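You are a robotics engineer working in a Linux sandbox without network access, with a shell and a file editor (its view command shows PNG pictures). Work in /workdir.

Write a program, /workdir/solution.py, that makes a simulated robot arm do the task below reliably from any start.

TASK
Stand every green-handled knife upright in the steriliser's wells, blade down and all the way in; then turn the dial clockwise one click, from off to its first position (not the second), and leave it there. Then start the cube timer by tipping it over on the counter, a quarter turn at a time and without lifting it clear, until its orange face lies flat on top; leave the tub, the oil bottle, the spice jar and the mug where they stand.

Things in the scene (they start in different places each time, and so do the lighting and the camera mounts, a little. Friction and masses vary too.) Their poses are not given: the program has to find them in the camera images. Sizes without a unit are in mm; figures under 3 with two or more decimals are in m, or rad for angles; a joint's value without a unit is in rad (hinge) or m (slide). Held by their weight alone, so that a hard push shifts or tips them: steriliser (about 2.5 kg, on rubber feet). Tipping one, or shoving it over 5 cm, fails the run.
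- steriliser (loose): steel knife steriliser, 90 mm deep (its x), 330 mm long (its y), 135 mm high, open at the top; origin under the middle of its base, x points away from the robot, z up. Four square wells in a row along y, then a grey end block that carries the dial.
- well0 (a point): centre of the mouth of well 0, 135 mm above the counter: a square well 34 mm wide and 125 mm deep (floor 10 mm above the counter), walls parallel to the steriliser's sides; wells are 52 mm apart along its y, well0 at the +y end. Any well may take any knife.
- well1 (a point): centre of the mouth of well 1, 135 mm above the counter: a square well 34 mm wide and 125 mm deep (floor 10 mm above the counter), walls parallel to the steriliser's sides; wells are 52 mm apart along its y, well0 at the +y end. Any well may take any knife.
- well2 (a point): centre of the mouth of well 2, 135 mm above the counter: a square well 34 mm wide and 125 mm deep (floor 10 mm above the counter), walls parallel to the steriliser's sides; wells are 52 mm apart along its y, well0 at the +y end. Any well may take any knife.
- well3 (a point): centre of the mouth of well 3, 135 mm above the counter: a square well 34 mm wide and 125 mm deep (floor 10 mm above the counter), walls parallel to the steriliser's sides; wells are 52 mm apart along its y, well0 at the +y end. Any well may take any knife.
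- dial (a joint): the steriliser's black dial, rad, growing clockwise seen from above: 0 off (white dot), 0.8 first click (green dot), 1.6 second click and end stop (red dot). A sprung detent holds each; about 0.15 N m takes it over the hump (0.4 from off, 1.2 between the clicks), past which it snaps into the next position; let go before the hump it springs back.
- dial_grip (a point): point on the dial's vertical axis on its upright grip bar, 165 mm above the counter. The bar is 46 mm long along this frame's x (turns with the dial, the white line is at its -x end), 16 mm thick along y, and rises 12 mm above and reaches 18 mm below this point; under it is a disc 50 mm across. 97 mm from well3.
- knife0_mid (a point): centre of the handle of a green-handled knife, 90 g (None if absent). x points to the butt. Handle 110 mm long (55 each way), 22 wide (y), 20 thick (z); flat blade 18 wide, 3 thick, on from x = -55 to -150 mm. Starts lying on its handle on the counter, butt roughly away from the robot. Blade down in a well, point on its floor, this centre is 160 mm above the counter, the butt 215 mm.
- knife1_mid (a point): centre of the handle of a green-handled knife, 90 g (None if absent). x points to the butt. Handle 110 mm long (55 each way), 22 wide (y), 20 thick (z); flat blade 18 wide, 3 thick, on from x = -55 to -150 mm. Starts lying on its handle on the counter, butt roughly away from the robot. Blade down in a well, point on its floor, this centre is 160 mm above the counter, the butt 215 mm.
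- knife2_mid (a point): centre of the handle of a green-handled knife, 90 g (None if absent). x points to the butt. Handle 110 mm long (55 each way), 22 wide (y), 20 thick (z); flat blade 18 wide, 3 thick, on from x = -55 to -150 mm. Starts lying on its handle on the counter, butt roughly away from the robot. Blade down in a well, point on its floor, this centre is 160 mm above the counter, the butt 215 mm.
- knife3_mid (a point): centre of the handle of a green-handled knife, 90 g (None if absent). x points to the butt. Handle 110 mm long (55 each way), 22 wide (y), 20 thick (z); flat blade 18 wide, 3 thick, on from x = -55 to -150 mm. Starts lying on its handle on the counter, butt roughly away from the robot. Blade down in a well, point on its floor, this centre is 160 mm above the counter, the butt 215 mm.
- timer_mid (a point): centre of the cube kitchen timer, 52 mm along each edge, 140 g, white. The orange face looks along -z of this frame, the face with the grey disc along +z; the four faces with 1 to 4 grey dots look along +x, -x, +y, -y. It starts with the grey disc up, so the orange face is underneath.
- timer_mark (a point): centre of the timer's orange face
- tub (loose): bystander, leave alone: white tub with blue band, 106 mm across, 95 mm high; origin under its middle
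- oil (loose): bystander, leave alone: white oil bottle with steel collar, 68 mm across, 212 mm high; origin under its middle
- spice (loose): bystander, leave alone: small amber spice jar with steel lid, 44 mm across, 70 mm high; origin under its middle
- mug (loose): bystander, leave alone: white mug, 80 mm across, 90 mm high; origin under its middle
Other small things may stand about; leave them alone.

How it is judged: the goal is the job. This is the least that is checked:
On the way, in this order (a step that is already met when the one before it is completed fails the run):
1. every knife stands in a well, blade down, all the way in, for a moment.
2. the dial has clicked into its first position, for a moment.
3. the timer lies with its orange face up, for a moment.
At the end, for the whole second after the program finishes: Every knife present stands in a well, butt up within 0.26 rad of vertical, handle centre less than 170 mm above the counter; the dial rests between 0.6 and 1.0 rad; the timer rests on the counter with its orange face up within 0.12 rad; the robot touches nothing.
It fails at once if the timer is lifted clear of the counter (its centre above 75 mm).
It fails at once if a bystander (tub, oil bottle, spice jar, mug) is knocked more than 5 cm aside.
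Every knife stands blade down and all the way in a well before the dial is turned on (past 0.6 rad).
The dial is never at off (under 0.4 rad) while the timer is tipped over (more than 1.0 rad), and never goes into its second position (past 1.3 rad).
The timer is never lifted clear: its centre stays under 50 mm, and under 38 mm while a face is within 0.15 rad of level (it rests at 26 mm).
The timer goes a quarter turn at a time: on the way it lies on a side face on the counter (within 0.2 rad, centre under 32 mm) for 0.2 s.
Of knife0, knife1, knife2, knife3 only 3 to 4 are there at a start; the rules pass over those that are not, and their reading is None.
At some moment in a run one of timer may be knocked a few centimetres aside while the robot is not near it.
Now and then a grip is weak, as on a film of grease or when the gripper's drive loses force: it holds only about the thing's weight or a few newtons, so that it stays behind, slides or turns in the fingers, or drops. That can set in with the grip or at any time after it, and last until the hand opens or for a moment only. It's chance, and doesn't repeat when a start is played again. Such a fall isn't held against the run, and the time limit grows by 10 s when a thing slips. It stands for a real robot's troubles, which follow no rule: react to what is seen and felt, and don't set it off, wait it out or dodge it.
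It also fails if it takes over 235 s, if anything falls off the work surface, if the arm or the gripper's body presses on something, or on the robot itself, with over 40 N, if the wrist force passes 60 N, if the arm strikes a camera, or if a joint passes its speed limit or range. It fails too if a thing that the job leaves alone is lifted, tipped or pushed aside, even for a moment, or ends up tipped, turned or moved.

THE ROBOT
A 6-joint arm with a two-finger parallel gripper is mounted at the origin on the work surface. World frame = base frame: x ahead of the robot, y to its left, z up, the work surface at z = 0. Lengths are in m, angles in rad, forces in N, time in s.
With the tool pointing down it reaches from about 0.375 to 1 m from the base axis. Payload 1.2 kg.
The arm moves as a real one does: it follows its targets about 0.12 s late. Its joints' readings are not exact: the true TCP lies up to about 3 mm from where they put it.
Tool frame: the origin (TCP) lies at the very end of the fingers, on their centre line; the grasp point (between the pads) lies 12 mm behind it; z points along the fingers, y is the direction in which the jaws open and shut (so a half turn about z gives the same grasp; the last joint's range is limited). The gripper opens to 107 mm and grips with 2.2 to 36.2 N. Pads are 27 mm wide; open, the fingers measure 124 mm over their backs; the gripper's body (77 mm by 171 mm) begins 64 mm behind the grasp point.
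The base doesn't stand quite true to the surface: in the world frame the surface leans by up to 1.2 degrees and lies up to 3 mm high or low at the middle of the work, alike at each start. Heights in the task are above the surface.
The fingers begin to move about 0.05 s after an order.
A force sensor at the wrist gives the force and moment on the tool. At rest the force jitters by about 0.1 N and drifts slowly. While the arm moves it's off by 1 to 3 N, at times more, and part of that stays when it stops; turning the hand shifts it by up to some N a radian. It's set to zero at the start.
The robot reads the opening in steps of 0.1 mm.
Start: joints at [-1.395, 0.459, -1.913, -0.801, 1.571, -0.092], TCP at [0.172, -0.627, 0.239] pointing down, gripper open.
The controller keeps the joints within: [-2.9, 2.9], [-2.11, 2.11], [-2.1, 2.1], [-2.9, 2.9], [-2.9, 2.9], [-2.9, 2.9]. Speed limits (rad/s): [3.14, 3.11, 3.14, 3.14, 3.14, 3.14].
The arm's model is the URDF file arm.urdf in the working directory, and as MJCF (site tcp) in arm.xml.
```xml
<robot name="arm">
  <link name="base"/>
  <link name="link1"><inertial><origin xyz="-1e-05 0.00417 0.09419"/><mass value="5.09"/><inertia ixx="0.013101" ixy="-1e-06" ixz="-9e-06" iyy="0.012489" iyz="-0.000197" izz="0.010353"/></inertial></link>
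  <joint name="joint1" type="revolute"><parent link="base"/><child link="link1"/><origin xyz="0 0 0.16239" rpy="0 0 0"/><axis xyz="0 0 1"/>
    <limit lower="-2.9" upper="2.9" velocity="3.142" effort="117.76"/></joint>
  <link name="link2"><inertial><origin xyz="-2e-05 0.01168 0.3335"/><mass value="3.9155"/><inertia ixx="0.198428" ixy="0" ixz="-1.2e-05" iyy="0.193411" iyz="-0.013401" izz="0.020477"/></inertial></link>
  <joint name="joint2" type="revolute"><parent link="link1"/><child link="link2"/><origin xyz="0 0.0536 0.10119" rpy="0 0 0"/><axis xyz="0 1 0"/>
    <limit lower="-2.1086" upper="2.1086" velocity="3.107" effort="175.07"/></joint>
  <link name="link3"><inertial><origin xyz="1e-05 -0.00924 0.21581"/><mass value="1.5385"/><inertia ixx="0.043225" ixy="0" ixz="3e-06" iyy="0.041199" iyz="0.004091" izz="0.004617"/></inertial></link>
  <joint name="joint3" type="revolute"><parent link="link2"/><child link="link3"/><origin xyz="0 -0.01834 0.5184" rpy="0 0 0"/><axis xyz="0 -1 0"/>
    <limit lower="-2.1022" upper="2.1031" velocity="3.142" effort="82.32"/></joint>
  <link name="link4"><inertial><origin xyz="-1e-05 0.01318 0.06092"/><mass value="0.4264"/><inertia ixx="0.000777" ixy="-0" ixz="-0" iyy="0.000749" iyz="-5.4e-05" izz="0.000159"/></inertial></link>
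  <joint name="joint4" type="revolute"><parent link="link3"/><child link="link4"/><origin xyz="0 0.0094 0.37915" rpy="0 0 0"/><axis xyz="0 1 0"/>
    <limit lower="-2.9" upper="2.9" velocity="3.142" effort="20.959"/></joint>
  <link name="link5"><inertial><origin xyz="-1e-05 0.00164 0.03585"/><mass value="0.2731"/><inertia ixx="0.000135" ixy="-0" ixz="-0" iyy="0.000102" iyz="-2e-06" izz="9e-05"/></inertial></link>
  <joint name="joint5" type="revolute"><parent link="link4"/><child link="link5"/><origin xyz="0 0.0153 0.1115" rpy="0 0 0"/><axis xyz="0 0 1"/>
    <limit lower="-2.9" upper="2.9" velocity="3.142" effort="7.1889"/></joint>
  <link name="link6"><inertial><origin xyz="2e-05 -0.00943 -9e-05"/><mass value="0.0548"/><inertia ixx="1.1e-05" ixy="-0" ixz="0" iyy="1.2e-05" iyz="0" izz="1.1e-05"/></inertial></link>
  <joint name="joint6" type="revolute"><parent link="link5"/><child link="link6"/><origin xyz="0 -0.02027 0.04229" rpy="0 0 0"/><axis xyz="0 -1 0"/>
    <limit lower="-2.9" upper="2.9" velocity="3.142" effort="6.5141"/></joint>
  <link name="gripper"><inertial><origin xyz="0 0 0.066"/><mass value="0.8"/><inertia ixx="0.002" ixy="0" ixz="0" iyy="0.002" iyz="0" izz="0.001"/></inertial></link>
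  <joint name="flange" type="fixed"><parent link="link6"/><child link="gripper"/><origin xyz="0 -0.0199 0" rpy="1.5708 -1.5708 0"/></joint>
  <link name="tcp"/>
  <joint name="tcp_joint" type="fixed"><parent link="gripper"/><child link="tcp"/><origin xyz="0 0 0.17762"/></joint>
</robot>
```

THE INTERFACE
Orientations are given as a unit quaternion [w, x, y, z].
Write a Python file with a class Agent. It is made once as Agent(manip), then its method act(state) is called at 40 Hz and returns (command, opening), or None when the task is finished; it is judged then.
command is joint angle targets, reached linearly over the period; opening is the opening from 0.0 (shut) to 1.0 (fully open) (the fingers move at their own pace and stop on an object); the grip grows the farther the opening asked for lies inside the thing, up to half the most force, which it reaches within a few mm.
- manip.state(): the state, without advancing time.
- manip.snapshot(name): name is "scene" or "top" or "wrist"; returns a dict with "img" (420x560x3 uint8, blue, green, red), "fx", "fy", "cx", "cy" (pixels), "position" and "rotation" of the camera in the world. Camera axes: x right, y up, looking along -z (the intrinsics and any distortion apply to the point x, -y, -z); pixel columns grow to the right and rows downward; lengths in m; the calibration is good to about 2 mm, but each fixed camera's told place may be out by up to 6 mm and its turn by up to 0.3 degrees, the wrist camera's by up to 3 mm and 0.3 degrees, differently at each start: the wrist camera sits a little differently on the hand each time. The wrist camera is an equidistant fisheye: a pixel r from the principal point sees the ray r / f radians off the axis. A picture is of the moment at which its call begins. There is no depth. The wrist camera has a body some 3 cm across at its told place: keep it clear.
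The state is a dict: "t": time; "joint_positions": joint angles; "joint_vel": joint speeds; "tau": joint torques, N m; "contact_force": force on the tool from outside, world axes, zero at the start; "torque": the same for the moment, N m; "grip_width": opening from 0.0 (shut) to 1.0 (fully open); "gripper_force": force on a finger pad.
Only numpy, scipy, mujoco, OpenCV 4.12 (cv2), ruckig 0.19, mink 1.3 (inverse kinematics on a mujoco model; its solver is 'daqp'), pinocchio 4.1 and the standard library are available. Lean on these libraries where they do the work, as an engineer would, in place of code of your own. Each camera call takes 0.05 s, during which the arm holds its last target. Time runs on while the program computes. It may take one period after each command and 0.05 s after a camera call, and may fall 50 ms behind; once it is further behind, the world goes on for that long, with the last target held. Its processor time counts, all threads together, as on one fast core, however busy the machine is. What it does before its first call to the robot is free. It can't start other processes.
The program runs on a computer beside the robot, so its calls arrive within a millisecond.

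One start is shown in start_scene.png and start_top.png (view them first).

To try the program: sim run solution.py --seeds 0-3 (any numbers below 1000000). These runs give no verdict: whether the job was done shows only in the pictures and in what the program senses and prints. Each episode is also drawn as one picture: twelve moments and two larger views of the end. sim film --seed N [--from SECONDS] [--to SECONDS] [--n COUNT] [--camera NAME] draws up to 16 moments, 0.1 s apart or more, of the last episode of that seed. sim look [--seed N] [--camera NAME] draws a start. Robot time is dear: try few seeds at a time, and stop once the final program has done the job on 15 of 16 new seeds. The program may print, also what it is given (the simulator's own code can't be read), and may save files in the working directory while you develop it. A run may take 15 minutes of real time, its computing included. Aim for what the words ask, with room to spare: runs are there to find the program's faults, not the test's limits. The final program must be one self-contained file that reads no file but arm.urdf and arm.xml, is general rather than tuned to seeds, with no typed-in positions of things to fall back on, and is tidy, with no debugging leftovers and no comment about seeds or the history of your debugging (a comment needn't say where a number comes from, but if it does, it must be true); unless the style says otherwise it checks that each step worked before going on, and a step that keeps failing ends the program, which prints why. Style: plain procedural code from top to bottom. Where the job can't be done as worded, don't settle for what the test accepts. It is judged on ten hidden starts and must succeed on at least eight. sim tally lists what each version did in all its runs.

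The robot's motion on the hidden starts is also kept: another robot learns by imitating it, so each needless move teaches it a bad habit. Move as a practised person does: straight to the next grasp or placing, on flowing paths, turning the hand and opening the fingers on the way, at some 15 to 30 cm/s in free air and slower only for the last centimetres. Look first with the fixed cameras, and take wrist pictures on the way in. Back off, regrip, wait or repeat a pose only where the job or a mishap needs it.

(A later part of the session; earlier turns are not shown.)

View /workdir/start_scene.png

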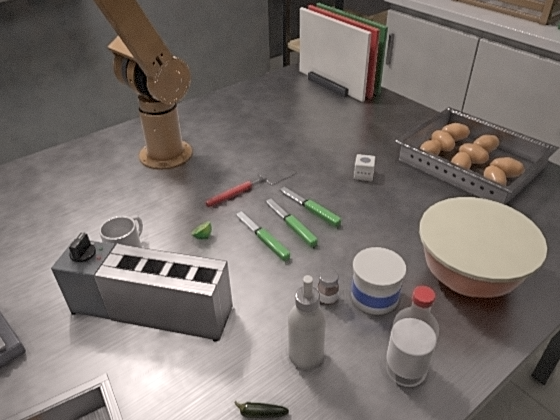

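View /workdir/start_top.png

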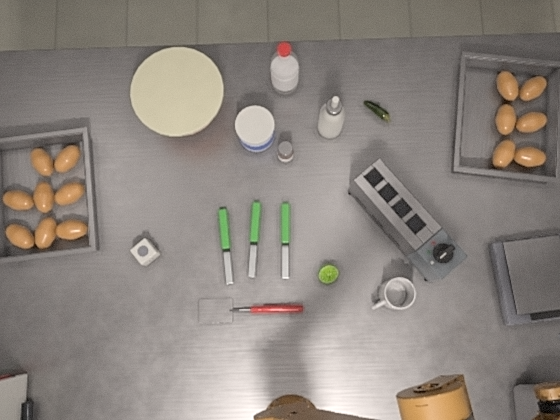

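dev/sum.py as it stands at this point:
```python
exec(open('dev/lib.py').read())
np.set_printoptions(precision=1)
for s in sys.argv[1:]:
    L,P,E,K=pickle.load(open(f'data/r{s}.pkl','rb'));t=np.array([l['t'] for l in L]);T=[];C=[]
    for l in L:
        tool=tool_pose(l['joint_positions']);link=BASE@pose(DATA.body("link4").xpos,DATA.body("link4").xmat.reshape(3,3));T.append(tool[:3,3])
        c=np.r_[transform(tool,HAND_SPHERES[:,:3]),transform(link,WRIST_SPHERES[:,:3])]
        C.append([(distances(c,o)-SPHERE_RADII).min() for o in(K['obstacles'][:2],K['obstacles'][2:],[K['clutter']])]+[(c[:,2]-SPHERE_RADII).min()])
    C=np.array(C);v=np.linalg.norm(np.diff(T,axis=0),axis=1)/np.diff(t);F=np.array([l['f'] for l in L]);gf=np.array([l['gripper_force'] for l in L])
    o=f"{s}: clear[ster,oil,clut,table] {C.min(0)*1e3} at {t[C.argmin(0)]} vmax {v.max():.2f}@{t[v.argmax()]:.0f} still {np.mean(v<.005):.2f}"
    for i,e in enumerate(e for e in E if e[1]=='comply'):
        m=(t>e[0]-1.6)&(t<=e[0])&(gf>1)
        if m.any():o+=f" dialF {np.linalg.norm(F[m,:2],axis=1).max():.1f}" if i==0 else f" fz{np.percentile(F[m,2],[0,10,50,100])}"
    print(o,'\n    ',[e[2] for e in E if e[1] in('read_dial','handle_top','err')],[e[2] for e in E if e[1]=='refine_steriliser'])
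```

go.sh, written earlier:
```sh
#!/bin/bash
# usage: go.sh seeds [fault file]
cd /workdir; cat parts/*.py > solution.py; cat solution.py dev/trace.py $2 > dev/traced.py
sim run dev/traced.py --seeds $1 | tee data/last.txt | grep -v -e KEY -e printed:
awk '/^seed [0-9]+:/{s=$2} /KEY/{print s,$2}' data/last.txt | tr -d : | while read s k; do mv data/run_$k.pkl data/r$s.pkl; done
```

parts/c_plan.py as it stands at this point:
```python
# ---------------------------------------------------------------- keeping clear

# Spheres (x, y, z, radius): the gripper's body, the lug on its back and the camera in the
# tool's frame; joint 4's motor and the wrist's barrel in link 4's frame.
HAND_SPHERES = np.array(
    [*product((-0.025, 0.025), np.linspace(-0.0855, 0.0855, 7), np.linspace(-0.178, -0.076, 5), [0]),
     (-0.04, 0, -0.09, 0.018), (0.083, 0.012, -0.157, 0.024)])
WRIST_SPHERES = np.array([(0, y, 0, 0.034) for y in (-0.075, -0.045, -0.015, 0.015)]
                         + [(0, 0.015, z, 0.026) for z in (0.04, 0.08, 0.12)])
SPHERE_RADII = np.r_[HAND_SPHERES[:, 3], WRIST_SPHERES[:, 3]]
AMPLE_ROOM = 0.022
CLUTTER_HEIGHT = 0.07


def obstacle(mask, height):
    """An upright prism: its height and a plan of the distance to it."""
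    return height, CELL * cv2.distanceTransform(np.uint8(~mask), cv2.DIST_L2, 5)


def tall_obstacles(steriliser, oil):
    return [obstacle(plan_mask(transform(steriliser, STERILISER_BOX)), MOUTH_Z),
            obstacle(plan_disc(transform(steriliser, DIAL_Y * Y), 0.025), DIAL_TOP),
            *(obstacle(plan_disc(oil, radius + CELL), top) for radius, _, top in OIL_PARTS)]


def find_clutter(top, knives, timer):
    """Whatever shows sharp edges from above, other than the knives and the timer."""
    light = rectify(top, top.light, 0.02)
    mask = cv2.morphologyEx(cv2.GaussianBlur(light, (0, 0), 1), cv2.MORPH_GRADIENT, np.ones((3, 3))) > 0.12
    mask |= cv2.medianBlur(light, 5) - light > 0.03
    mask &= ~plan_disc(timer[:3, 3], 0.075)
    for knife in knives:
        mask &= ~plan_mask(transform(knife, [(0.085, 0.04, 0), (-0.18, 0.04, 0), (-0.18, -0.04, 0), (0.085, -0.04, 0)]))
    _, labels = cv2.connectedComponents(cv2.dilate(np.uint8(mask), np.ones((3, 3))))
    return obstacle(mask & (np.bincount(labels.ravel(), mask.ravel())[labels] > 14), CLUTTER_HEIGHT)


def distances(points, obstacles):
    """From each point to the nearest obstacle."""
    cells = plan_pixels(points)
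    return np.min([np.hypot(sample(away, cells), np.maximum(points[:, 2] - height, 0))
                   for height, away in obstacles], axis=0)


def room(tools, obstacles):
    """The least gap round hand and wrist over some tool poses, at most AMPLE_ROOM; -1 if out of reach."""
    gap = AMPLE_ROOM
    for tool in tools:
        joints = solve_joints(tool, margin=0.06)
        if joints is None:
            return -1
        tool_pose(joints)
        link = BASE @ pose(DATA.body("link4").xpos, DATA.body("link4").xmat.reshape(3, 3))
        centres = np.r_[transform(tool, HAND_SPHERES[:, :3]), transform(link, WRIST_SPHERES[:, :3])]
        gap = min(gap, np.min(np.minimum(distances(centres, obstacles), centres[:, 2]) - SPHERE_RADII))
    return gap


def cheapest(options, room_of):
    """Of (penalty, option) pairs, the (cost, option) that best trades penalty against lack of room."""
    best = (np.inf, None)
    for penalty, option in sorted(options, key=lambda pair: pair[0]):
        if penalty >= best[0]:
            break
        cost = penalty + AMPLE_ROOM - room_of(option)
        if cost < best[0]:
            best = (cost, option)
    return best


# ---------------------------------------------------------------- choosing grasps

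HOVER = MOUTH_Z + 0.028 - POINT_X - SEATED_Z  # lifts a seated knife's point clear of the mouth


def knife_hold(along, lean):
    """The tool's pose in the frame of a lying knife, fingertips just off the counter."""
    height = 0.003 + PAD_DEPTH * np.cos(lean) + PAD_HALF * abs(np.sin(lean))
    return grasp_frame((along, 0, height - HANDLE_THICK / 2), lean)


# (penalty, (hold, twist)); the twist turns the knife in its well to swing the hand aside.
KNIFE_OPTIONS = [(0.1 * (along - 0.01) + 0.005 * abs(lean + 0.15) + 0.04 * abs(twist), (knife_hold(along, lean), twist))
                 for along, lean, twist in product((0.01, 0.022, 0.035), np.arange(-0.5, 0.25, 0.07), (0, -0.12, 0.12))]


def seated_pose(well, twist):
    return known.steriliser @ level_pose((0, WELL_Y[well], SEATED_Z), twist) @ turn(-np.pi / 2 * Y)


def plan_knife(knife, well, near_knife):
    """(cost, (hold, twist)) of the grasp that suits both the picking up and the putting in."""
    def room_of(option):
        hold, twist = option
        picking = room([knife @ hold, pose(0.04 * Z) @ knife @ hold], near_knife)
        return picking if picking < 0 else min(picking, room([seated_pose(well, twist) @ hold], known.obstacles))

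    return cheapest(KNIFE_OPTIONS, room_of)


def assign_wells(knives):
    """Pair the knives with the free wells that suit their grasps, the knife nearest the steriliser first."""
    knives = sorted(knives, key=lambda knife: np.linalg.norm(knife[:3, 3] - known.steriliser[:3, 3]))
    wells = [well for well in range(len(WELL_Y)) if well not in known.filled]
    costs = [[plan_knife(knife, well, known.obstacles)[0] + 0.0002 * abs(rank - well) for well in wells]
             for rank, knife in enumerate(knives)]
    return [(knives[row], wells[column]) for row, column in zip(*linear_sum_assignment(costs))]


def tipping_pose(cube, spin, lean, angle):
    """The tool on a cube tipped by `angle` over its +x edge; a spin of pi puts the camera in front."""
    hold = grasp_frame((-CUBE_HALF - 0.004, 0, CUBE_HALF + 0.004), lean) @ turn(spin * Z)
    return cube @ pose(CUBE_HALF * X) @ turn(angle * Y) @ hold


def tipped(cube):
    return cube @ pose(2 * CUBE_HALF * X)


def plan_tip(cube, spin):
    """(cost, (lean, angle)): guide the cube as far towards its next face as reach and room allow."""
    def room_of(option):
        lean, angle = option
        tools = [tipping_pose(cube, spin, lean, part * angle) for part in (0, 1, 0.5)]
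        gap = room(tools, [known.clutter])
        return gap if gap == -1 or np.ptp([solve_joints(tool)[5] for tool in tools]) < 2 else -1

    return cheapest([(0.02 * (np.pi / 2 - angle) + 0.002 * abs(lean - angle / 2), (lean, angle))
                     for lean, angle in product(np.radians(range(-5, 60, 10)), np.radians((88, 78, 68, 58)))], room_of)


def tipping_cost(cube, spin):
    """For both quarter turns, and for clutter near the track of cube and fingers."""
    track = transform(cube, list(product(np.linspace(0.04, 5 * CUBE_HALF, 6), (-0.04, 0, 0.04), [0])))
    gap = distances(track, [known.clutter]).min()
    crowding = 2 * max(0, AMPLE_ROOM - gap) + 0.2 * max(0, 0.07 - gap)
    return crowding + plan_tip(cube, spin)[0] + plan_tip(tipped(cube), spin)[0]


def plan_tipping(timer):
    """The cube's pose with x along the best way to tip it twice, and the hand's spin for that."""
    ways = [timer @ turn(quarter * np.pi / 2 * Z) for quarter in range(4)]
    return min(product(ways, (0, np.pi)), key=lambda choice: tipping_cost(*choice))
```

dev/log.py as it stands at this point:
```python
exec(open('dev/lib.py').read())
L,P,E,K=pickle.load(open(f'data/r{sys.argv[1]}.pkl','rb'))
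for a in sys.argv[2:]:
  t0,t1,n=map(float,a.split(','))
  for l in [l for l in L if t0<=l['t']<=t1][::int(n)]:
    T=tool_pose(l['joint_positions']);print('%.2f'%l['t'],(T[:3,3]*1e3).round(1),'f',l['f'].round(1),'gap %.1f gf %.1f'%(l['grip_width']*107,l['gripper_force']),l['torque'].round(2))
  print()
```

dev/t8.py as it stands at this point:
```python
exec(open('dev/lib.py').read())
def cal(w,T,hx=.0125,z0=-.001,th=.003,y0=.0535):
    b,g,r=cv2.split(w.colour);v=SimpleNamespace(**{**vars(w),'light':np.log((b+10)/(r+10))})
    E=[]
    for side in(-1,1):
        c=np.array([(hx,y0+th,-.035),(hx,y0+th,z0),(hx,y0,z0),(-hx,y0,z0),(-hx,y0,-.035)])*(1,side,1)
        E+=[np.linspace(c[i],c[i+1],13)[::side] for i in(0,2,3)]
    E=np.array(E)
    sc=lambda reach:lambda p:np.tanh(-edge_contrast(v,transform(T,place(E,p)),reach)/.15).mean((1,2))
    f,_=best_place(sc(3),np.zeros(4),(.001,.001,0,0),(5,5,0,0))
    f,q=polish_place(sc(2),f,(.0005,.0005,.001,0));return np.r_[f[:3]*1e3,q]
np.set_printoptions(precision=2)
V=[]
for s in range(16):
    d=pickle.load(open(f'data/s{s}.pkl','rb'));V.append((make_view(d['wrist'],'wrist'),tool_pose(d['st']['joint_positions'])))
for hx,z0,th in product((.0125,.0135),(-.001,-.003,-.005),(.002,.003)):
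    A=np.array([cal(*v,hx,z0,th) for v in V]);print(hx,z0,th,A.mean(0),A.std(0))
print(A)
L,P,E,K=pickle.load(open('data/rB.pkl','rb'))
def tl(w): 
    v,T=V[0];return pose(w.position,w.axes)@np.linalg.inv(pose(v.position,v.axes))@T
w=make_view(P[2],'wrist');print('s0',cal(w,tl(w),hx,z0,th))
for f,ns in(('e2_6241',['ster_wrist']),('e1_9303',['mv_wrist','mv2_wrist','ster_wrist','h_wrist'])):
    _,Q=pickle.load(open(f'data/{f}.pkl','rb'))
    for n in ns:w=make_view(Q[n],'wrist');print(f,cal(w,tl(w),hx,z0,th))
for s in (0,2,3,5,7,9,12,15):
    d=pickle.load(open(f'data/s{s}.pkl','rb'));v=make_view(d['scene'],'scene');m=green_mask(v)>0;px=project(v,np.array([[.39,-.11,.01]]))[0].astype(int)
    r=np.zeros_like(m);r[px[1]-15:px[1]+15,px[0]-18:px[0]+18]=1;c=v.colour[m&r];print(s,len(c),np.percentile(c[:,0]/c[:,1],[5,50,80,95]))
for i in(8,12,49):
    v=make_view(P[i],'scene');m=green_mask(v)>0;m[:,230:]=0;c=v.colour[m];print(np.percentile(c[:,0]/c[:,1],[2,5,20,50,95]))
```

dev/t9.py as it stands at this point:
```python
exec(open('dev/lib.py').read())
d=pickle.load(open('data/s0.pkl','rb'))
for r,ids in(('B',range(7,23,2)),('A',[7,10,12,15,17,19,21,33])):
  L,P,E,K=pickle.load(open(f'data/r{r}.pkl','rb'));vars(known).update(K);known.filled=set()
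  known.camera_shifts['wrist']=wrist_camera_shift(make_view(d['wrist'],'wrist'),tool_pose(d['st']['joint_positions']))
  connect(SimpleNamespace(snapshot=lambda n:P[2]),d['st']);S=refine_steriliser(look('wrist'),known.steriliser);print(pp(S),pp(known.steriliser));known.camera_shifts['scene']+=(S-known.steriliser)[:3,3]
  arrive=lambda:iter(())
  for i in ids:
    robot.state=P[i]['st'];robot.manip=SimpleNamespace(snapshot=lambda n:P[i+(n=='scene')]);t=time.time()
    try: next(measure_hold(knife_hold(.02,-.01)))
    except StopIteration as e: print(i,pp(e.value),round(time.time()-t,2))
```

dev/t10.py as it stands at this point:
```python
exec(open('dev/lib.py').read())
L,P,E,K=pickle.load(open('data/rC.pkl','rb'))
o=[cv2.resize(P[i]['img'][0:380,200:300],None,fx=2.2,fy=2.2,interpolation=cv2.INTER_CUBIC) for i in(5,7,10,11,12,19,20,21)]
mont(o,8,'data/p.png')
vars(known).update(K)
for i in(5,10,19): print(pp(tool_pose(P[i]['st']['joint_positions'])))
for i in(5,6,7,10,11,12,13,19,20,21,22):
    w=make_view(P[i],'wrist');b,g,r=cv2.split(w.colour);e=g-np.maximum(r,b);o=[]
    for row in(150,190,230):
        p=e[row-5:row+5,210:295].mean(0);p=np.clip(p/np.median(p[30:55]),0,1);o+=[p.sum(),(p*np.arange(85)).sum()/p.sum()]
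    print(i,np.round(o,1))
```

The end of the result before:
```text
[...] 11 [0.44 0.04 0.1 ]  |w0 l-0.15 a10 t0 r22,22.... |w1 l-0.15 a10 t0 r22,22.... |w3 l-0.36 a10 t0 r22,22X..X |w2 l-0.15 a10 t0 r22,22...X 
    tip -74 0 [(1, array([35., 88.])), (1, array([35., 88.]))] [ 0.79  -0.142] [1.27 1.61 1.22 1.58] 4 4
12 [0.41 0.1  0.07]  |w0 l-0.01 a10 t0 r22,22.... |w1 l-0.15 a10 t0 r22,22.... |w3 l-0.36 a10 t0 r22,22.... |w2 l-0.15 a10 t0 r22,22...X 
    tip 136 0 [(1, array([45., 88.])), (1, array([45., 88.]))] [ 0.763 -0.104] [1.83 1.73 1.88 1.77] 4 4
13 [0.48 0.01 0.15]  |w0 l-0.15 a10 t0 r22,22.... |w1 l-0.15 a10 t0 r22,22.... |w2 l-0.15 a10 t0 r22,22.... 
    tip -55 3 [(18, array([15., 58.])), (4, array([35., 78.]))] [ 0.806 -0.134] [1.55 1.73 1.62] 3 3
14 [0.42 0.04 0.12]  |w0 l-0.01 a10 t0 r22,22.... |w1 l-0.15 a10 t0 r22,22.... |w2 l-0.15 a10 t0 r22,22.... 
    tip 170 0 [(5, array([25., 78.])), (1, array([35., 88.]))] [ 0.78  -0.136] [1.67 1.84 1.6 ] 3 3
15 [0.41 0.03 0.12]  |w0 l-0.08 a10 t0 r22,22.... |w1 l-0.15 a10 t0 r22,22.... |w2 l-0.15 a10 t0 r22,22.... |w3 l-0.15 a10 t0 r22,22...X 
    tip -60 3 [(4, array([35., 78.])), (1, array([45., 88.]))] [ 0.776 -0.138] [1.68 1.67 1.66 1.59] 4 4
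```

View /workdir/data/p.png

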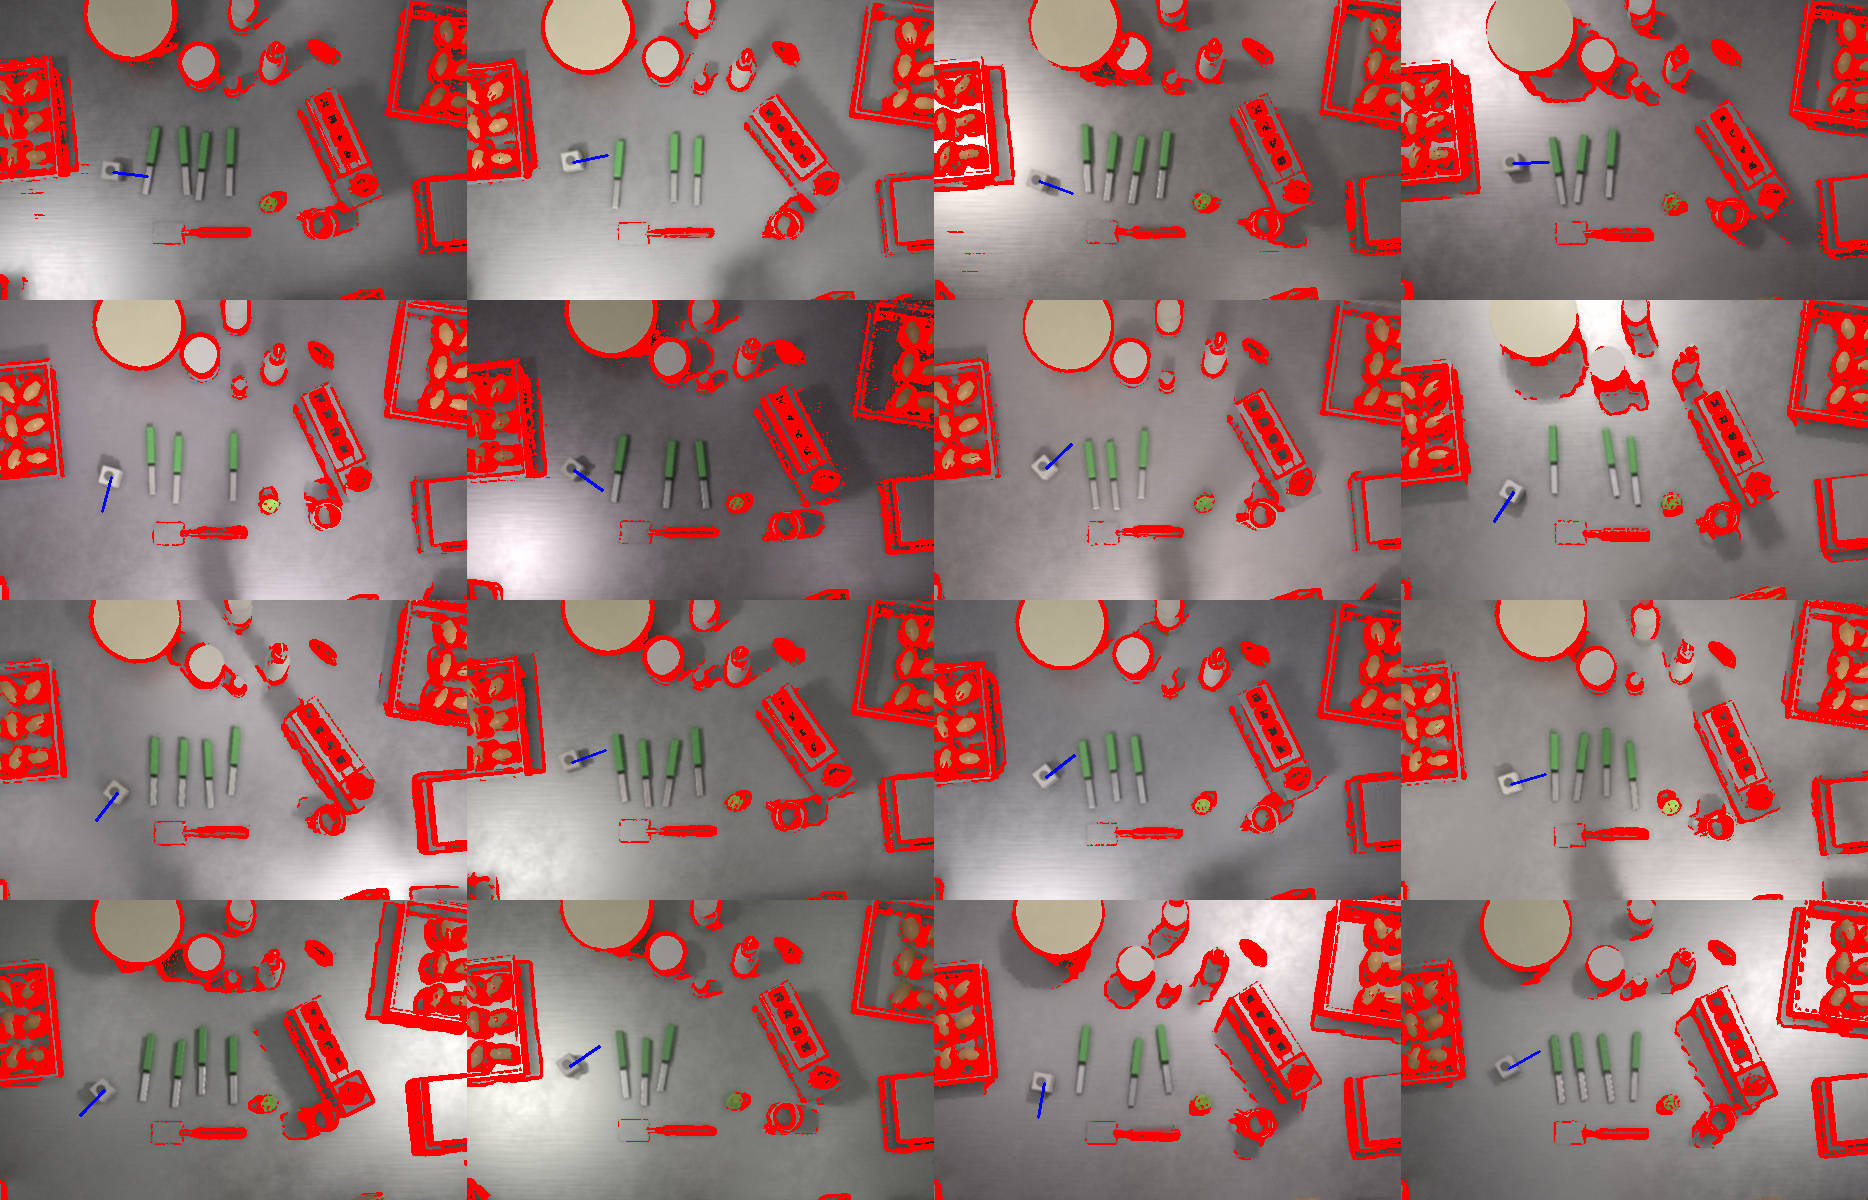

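```bash
cd /workdir; python - <<'E'
exec(open('dev/ed.py').read())
sub('c','''    gap = distances(track, [known.clutter]).min()
    crowding = 2 * max(0, AMPLE_ROOM - gap) + 0.2 * max(0, 0.07 - gap)
''','''    crowding = 2 * max(0, AMPLE_ROOM - distances(track, [known.clutter]).min())
''')
E
dev/go.sh 1-6; python dev/sum.py 1 2 3 4 5 6
```

```text
seed 1: ran (43.53 s, 0.46 s of it while the program computed)
  peaks (forces smoothed over 0.04 s; joint_speed as a share of its limit): {'wrist_N': 6.99, 'joint_speed': 0.62}
    done: 3 knives in the wells, dial at its first click, timer orange face up
seed 2: ran (55.66 s, 0.61 s of it while the program computed)
  peaks (forces smoothed over 0.04 s; joint_speed as a share of its limit): {'wrist_N': 6.96, 'joint_speed': 0.6}
    done: 4 knives in the wells, dial at its first click, timer orange face up
seed 3: ran (44.53 s, 0.42 s of it while the program computed)
  peaks (forces smoothed over 0.04 s; joint_speed as a share of its limit): {'wrist_N': 6.78, 'joint_speed': 0.61}
    done: 3 knives in the wells, dial at its first click, timer orange face up
seed 4: stopped at 152.70 s: the program stopped with an error, or used up its computing time (152.7 s, 0.3 s of it while the program computed)
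  peaks (forces smoothed over 0.04 s; joint_speed as a share of its limit): {'wrist_N': 19.23, 'joint_speed': 0.6}
    Traceback (most recent call last):
      File "/workdir/dev/traced.py", line 1273, in act
    OSError: [Errno 27] File too large
    the knife moved in the hand or met the rim; aiming again
    the knife moved in the hand or met the rim; aiming again
    the knife moved in the hand or met the rim; aiming again
    the knife moved in the hand or met the rim; aiming again
    the knife moved in the hand or met the rim; aiming again
    the knife keeps catching on the well's rim; looking again
    the knife moved in the hand or met the rim; aiming again
    the knife moved in the hand or met the rim; aiming again
    the knife moved in the hand or met the rim; aiming again
    the knife moved in the hand or met the rim; aiming again
    the knife keeps catching on the well's rim; looking again
    the knife moved in the hand or met the rim; aiming again
    the knife moved in the hand or met the rim; aiming again
    the knife moved in the hand or met the rim; aiming again
    the knife moved in the hand or met the rim; aiming again
    the knife keeps catching on the well's rim; looking again
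    the knife moved in the hand or met the rim; aiming again
    the knife moved in the hand or met the rim; aiming again
    the knife moved in the hand or met the rim; aiming again
    the knife moved in the hand or met the rim; aiming again
    the knife moved in the hand or met the rim; aiming again
    the knife moved in the hand or met the rim; aiming again
    the knife keeps catching on the well's rim; looking again
    the knife moved in the hand or met the rim; aiming again
    the knife moved in the hand or met the rim; aiming again
    the knife moved in the hand or met the rim; aiming again
    the knife moved in the hand or met the rim; aiming again
    the knife keeps catching on the well's rim; looking again
    the knife moved in the hand or met the rim; aiming again
    the knife moved in the hand or met the rim; aiming again
    the knife moved in the hand or met the rim; aiming again
    the knife moved in the hand or met the rim; aiming again
    the knife keeps catching on the well's rim; looking again
    stopped: the hand cannot reach [0.619 0.249 0.203]
seed 5: ran (42.95 s, 0.45 s of it while the program computed)
  peaks (forces smoothed over 0.04 s; joint_speed as a share of its limit): {'wrist_N': 7.58, 'joint_speed': 0.67}
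    done: 3 knives in the wells, dial at its first click, timer orange face up
seed 6: stopped at 116.65 s: the program stopped with an error, or used up its computing time (116.65 s, 0.7 s of it while the program computed)
  peaks (forces smoothed over 0.04 s; joint_speed as a share of its limit): {'wrist_N': 21.85, 'joint_speed': 0.6}
    Traceback (most recent call last):
      File "/workdir/dev/traced.py", line 1273, in act
    OSError: [Errno 27] File too large
    the knife moved in the hand or met the rim; aiming again
    the knife moved in the hand or met the rim; aiming again
    the knife moved in the hand or met the rim; aiming again
    the knife moved in the hand or met the rim; aiming again
    the knife keeps catching on the well's rim; looking again
    the knife moved in the hand or met the rim; aiming again
    the knife moved in the hand or met the rim; aiming again
    the knife moved in the hand or met the rim; aiming again
    the knife moved in the hand or met the rim; aiming again
    the knife keeps catching on the well's rim; looking again
    the knife moved in the hand or met the rim; aiming again
    the knife moved in the hand or met the rim; aiming again
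    the knife moved in the hand or met the rim; aiming again
    the knife moved in the hand or met the rim; aiming again
    the knife keeps catching on the well's rim; looking again
    the knife moved in the hand or met the rim; aiming again
    the knife moved in the hand or met the rim; aiming again
    the knife moved in the hand or met the rim; aiming again
    the knife moved in the hand or met the rim; aiming again
    the knife keeps catching on the well's rim; looking again
    the knife moved in the hand or met the rim; aiming again
    the knife moved in the hand or met the rim; aiming again
    the knife moved in the hand or met the rim; aiming again
    the knife moved in the hand or met the rim; aiming again
    the knife keeps catching on the well's rim; looking again
    the knife moved in the hand or met the rim; aiming again
    the knife moved in the hand or met the rim; aiming again
    the knife moved in the hand or met the rim; aiming again
    the knife moved in the hand or met the rim; aiming again
    the knife keeps catching on the well's rim; looking again
    the knife moved in the hand or met the rim; aiming again
    the knife moved in the hand or met the rim; aiming again
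    the knife moved in the hand or met the rim; aiming again
    the knife moved in the hand or met the rim; aiming again
    the knife keeps catching on the well's rim; looking again
    stopped: a knife could not be stood in a well in several tries
seed 1 drawn, picture: /workdir/pics/film_31_1.png
seed 2 drawn, picture: /workdir/pics/film_31_2.png
seed 3 drawn, picture: /workdir/pics/film_31_3.png
seed 4 drawn, picture: /workdir/pics/film_31_4.png
seed 5 drawn, picture: /workdir/pics/film_31_5.png
seed 6 drawn, picture: /workdir/pics/film_31_6.png
6 run
1: clear[ster,oil,clut,table] [31.6 22.2 23.7 26.8] at [10.1  6.3 34.3 41.3] vmax 0.31@2 still 0.12 dialF 5.8 fz[1.2 1.9 3.8 7.2] fz[-0.6  2.1  3.8  6.3] 
     ['1.5/-0.0/-0.0', '0.2120', '-0.0/-0.7/0.1', '0.2120', '-0.2/-0.5/-0.0', '0.2140', '0.7000'] ['[ 0.5748 -0.2505  0.0013 -0.9096  0.    ]']
mv: cannot stat 'data/run_for.pkl': No such file or directory
mv: cannot stat 'data/run_for.pkl': No such file or directory
Traceback (most recent call last):
  File "/workdir/dev/sum.py", line 4, in <module>
    L,P,E,K=pickle.load(open(f'data/r{s}.pkl','rb'));t=np.array([l['t'] for l in L]);T=[];C=[]
            ~~~~~~~~~~~^^^^^^^^^^^^^^^^^^^^^^^^^^^^^
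_pickle.UnpicklingError: pickle data was truncated
```

```bash
cd /workdir; ls -la data/*.pkl | grep -v "/s[0-9]"; grep -n -B1 -A1 KEY data/last.txt | cut -c1-150 | head -40; sim film --seed 6 --from 3 --to 12 --n 12 --camera wrist
```

View /workdir/pics/film_31_6.png

```text
-rw-r--r-- 1 agent agent 23934121 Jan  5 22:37 data/e1_9303.pkl
-rw-r--r-- 1 agent agent  4694140 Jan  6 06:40 data/e2_6241.pkl
-rw-r--r-- 1 agent agent    15018 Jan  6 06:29 data/layouts.pkl
-rw-r--r-- 1 agent agent 27702131 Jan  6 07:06 data/r0.pkl
-rw-r--r-- 1 agent agent 23293351 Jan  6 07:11 data/r1.pkl
-rw-r--r-- 1 agent agent 67108864 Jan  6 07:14 data/r2.pkl
-rw-r--r-- 1 agent agent 24020224 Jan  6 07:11 data/r3.pkl
-rw-r--r-- 1 agent agent 23281028 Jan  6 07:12 data/r5.pkl
-rw-r--r-- 1 agent agent 54815542 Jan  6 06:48 data/rA.pkl
-rw-r--r-- 1 agent agent 47764822 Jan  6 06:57 data/rB.pkl
-rw-r--r-- 1 agent agent 29036799 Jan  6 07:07 data/rC.pkl
-rw-r--r-- 1 agent agent 30536310 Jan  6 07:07 data/rD.pkl
-rw-r--r-- 1 agent agent 67108864 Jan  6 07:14 data/run_9505.pkl
4-    done: 3 knives in the wells, dial at its first click, timer orange face up
5:    KEY 9494
6-seed 2: ran (55.66 s, 0.61 s of it while the program computed)
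--
9-    done: 4 knives in the wells, dial at its first click, timer orange face up
10:    KEY 9489
11-seed 3: ran (44.53 s, 0.42 s of it while the program computed)
--
14-    done: 3 knives in the wells, dial at its first click, timer orange face up
15:    KEY 9475
16-seed 4: stopped at 152.70 s: the program stopped with an error, or used up its computing time (152.7 s, 0.3 s of it while the program computed)
--
20-      File "/workdir/dev/traced.py", line 1273, in act
21:        _pk.dump((_LOG,_PICS,_EV,{k:v for k,v in vars(known).items()}),open(f'/workdir/data/run_{key}.pkl','wb'));print('KEY',key)
22-        ~~~~~~~~^^^^^^^^^^^^^^^^^^^^^^^^^^^^^^^^^^^^^^^^^^^^^^^^^^^^^^^^^^^^^^^^^^^^^^^^^^^^^^^^^^^^^^^^^^^^^^^^^
--
61-    done: 3 knives in the wells, dial at its first click, timer orange face up
62:    KEY 9473
63-seed 6: stopped at 116.65 s: the program stopped with an error, or used up its computing time (116.65 s, 0.7 s of it while the program computed)
--
67-      File "/workdir/dev/traced.py", line 1273, in act
68:        _pk.dump((_LOG,_PICS,_EV,{k:v for k,v in vars(known).items()}),open(f'/workdir/data/run_{key}.pkl','wb'));print('KEY',key)
69-        ~~~~~~~~^^^^^^^^^^^^^^^^^^^^^^^^^^^^^^^^^^^^^^^^^^^^^^^^^^^^^^^^^^^^^^^^^^^^^^^^^^^^^^^^^^^^^^^^^^^^^^^^^
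picture: /workdir/pics/part_0_6.png
```

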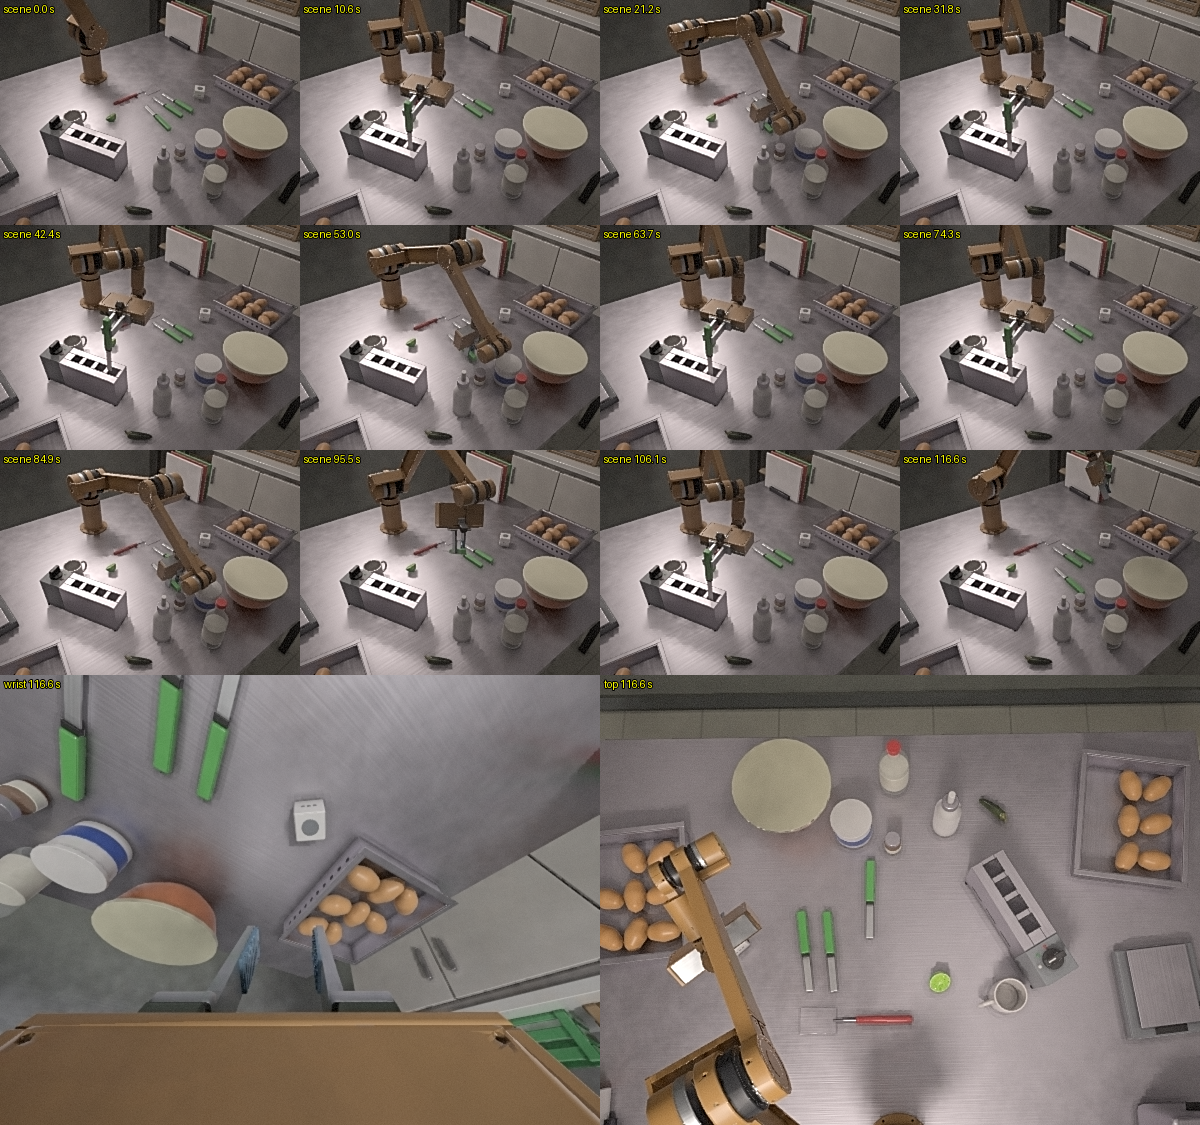

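```bash
cd /workdir; cat > dev/t12.py <<'E'
exec(open('dev/lib.py').read())
for f,n in(('r2','E'),('run_9505','F')):
    u=pickle._Unpickler(open(f'data/{f}.pkl','rb'))
    try:u.load()
    except Exception as e:pass
    P=[v for v in u.memo.values() if isinstance(v,dict) and 'img' in v][:12]
    pickle.dump(([],P,[],{}),open(f'data/r{n}.pkl','wb'))
E
python dev/t12.py; rm data/r2.pkl data/run_9505.pkl; cat > dev/t13.py <<'E'
exec(open('dev/lib.py').read())
o=[]
for r in sys.argv[1:]:
    L,P,E,K=pickle.load(open(f'data/r{r}.pkl','rb'));w0=make_view(P[0],'wrist');w0.tool=tool_pose(P[0]['st']['joint_positions']);S=find_steriliser(make_view(P[1],'top'))
    w=make_view(P[3],'wrist');w.position+=w.axes@wrist_camera_shift(w0);t=time.time();S2=refine_steriliser(w,S);t=time.time()-t
    print(r,pp(S2),pp(np.linalg.inv(S)@S2),well_score(w,1.5)(pp(S2)[None,:4]),round(t,3));o.append(overlay(P[3],w,transform(S2,WELL_EDGES),k=3,size=(900,330)))
mont(o,2,'data/p.png')
E
python dev/t13.py E F 0 1 D 3 5
```

View /workdir/data/p.png

```text
E [ 0.5808 -0.2818  0.0013 -1.0534  0.    ] [ 0.0009 -0.0033  0.0013  0.0025  0.    ] [0.9184] 0.008
F [ 0.6069 -0.2788  0.0008 -1.1247  0.    ] [0.0073 0.0008 0.0008 0.008  0.    ] [0.8629] 0.008
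0 [ 0.5886 -0.2898  0.0011 -1.1449  0.    ] [ 0.0024 -0.0025  0.0011  0.0045  0.    ] [0.9128] 0.007
1 [ 0.5748 -0.2505  0.0013 -0.9096  0.    ] [ 0.011  -0.0052  0.0013  0.0045  0.    ] [0.8651] 0.008
D [ 0.5665 -0.2858  0.0007 -1.1308  0.    ] [ 0.001  -0.0045  0.0007 -0.0008  0.    ] [0.8952] 0.008
3 [ 0.552  -0.2833  0.0011 -1.0066  0.    ] [-0.0024 -0.0004  0.0011 -0.0055  0.    ] [0.8843] 0.008
5 [ 0.5981 -0.2647  0.0011 -1.0829  0.    ] [ 0.0045 -0.0008  0.0011 -0.002   0.    ] [0.861] 0.008
```

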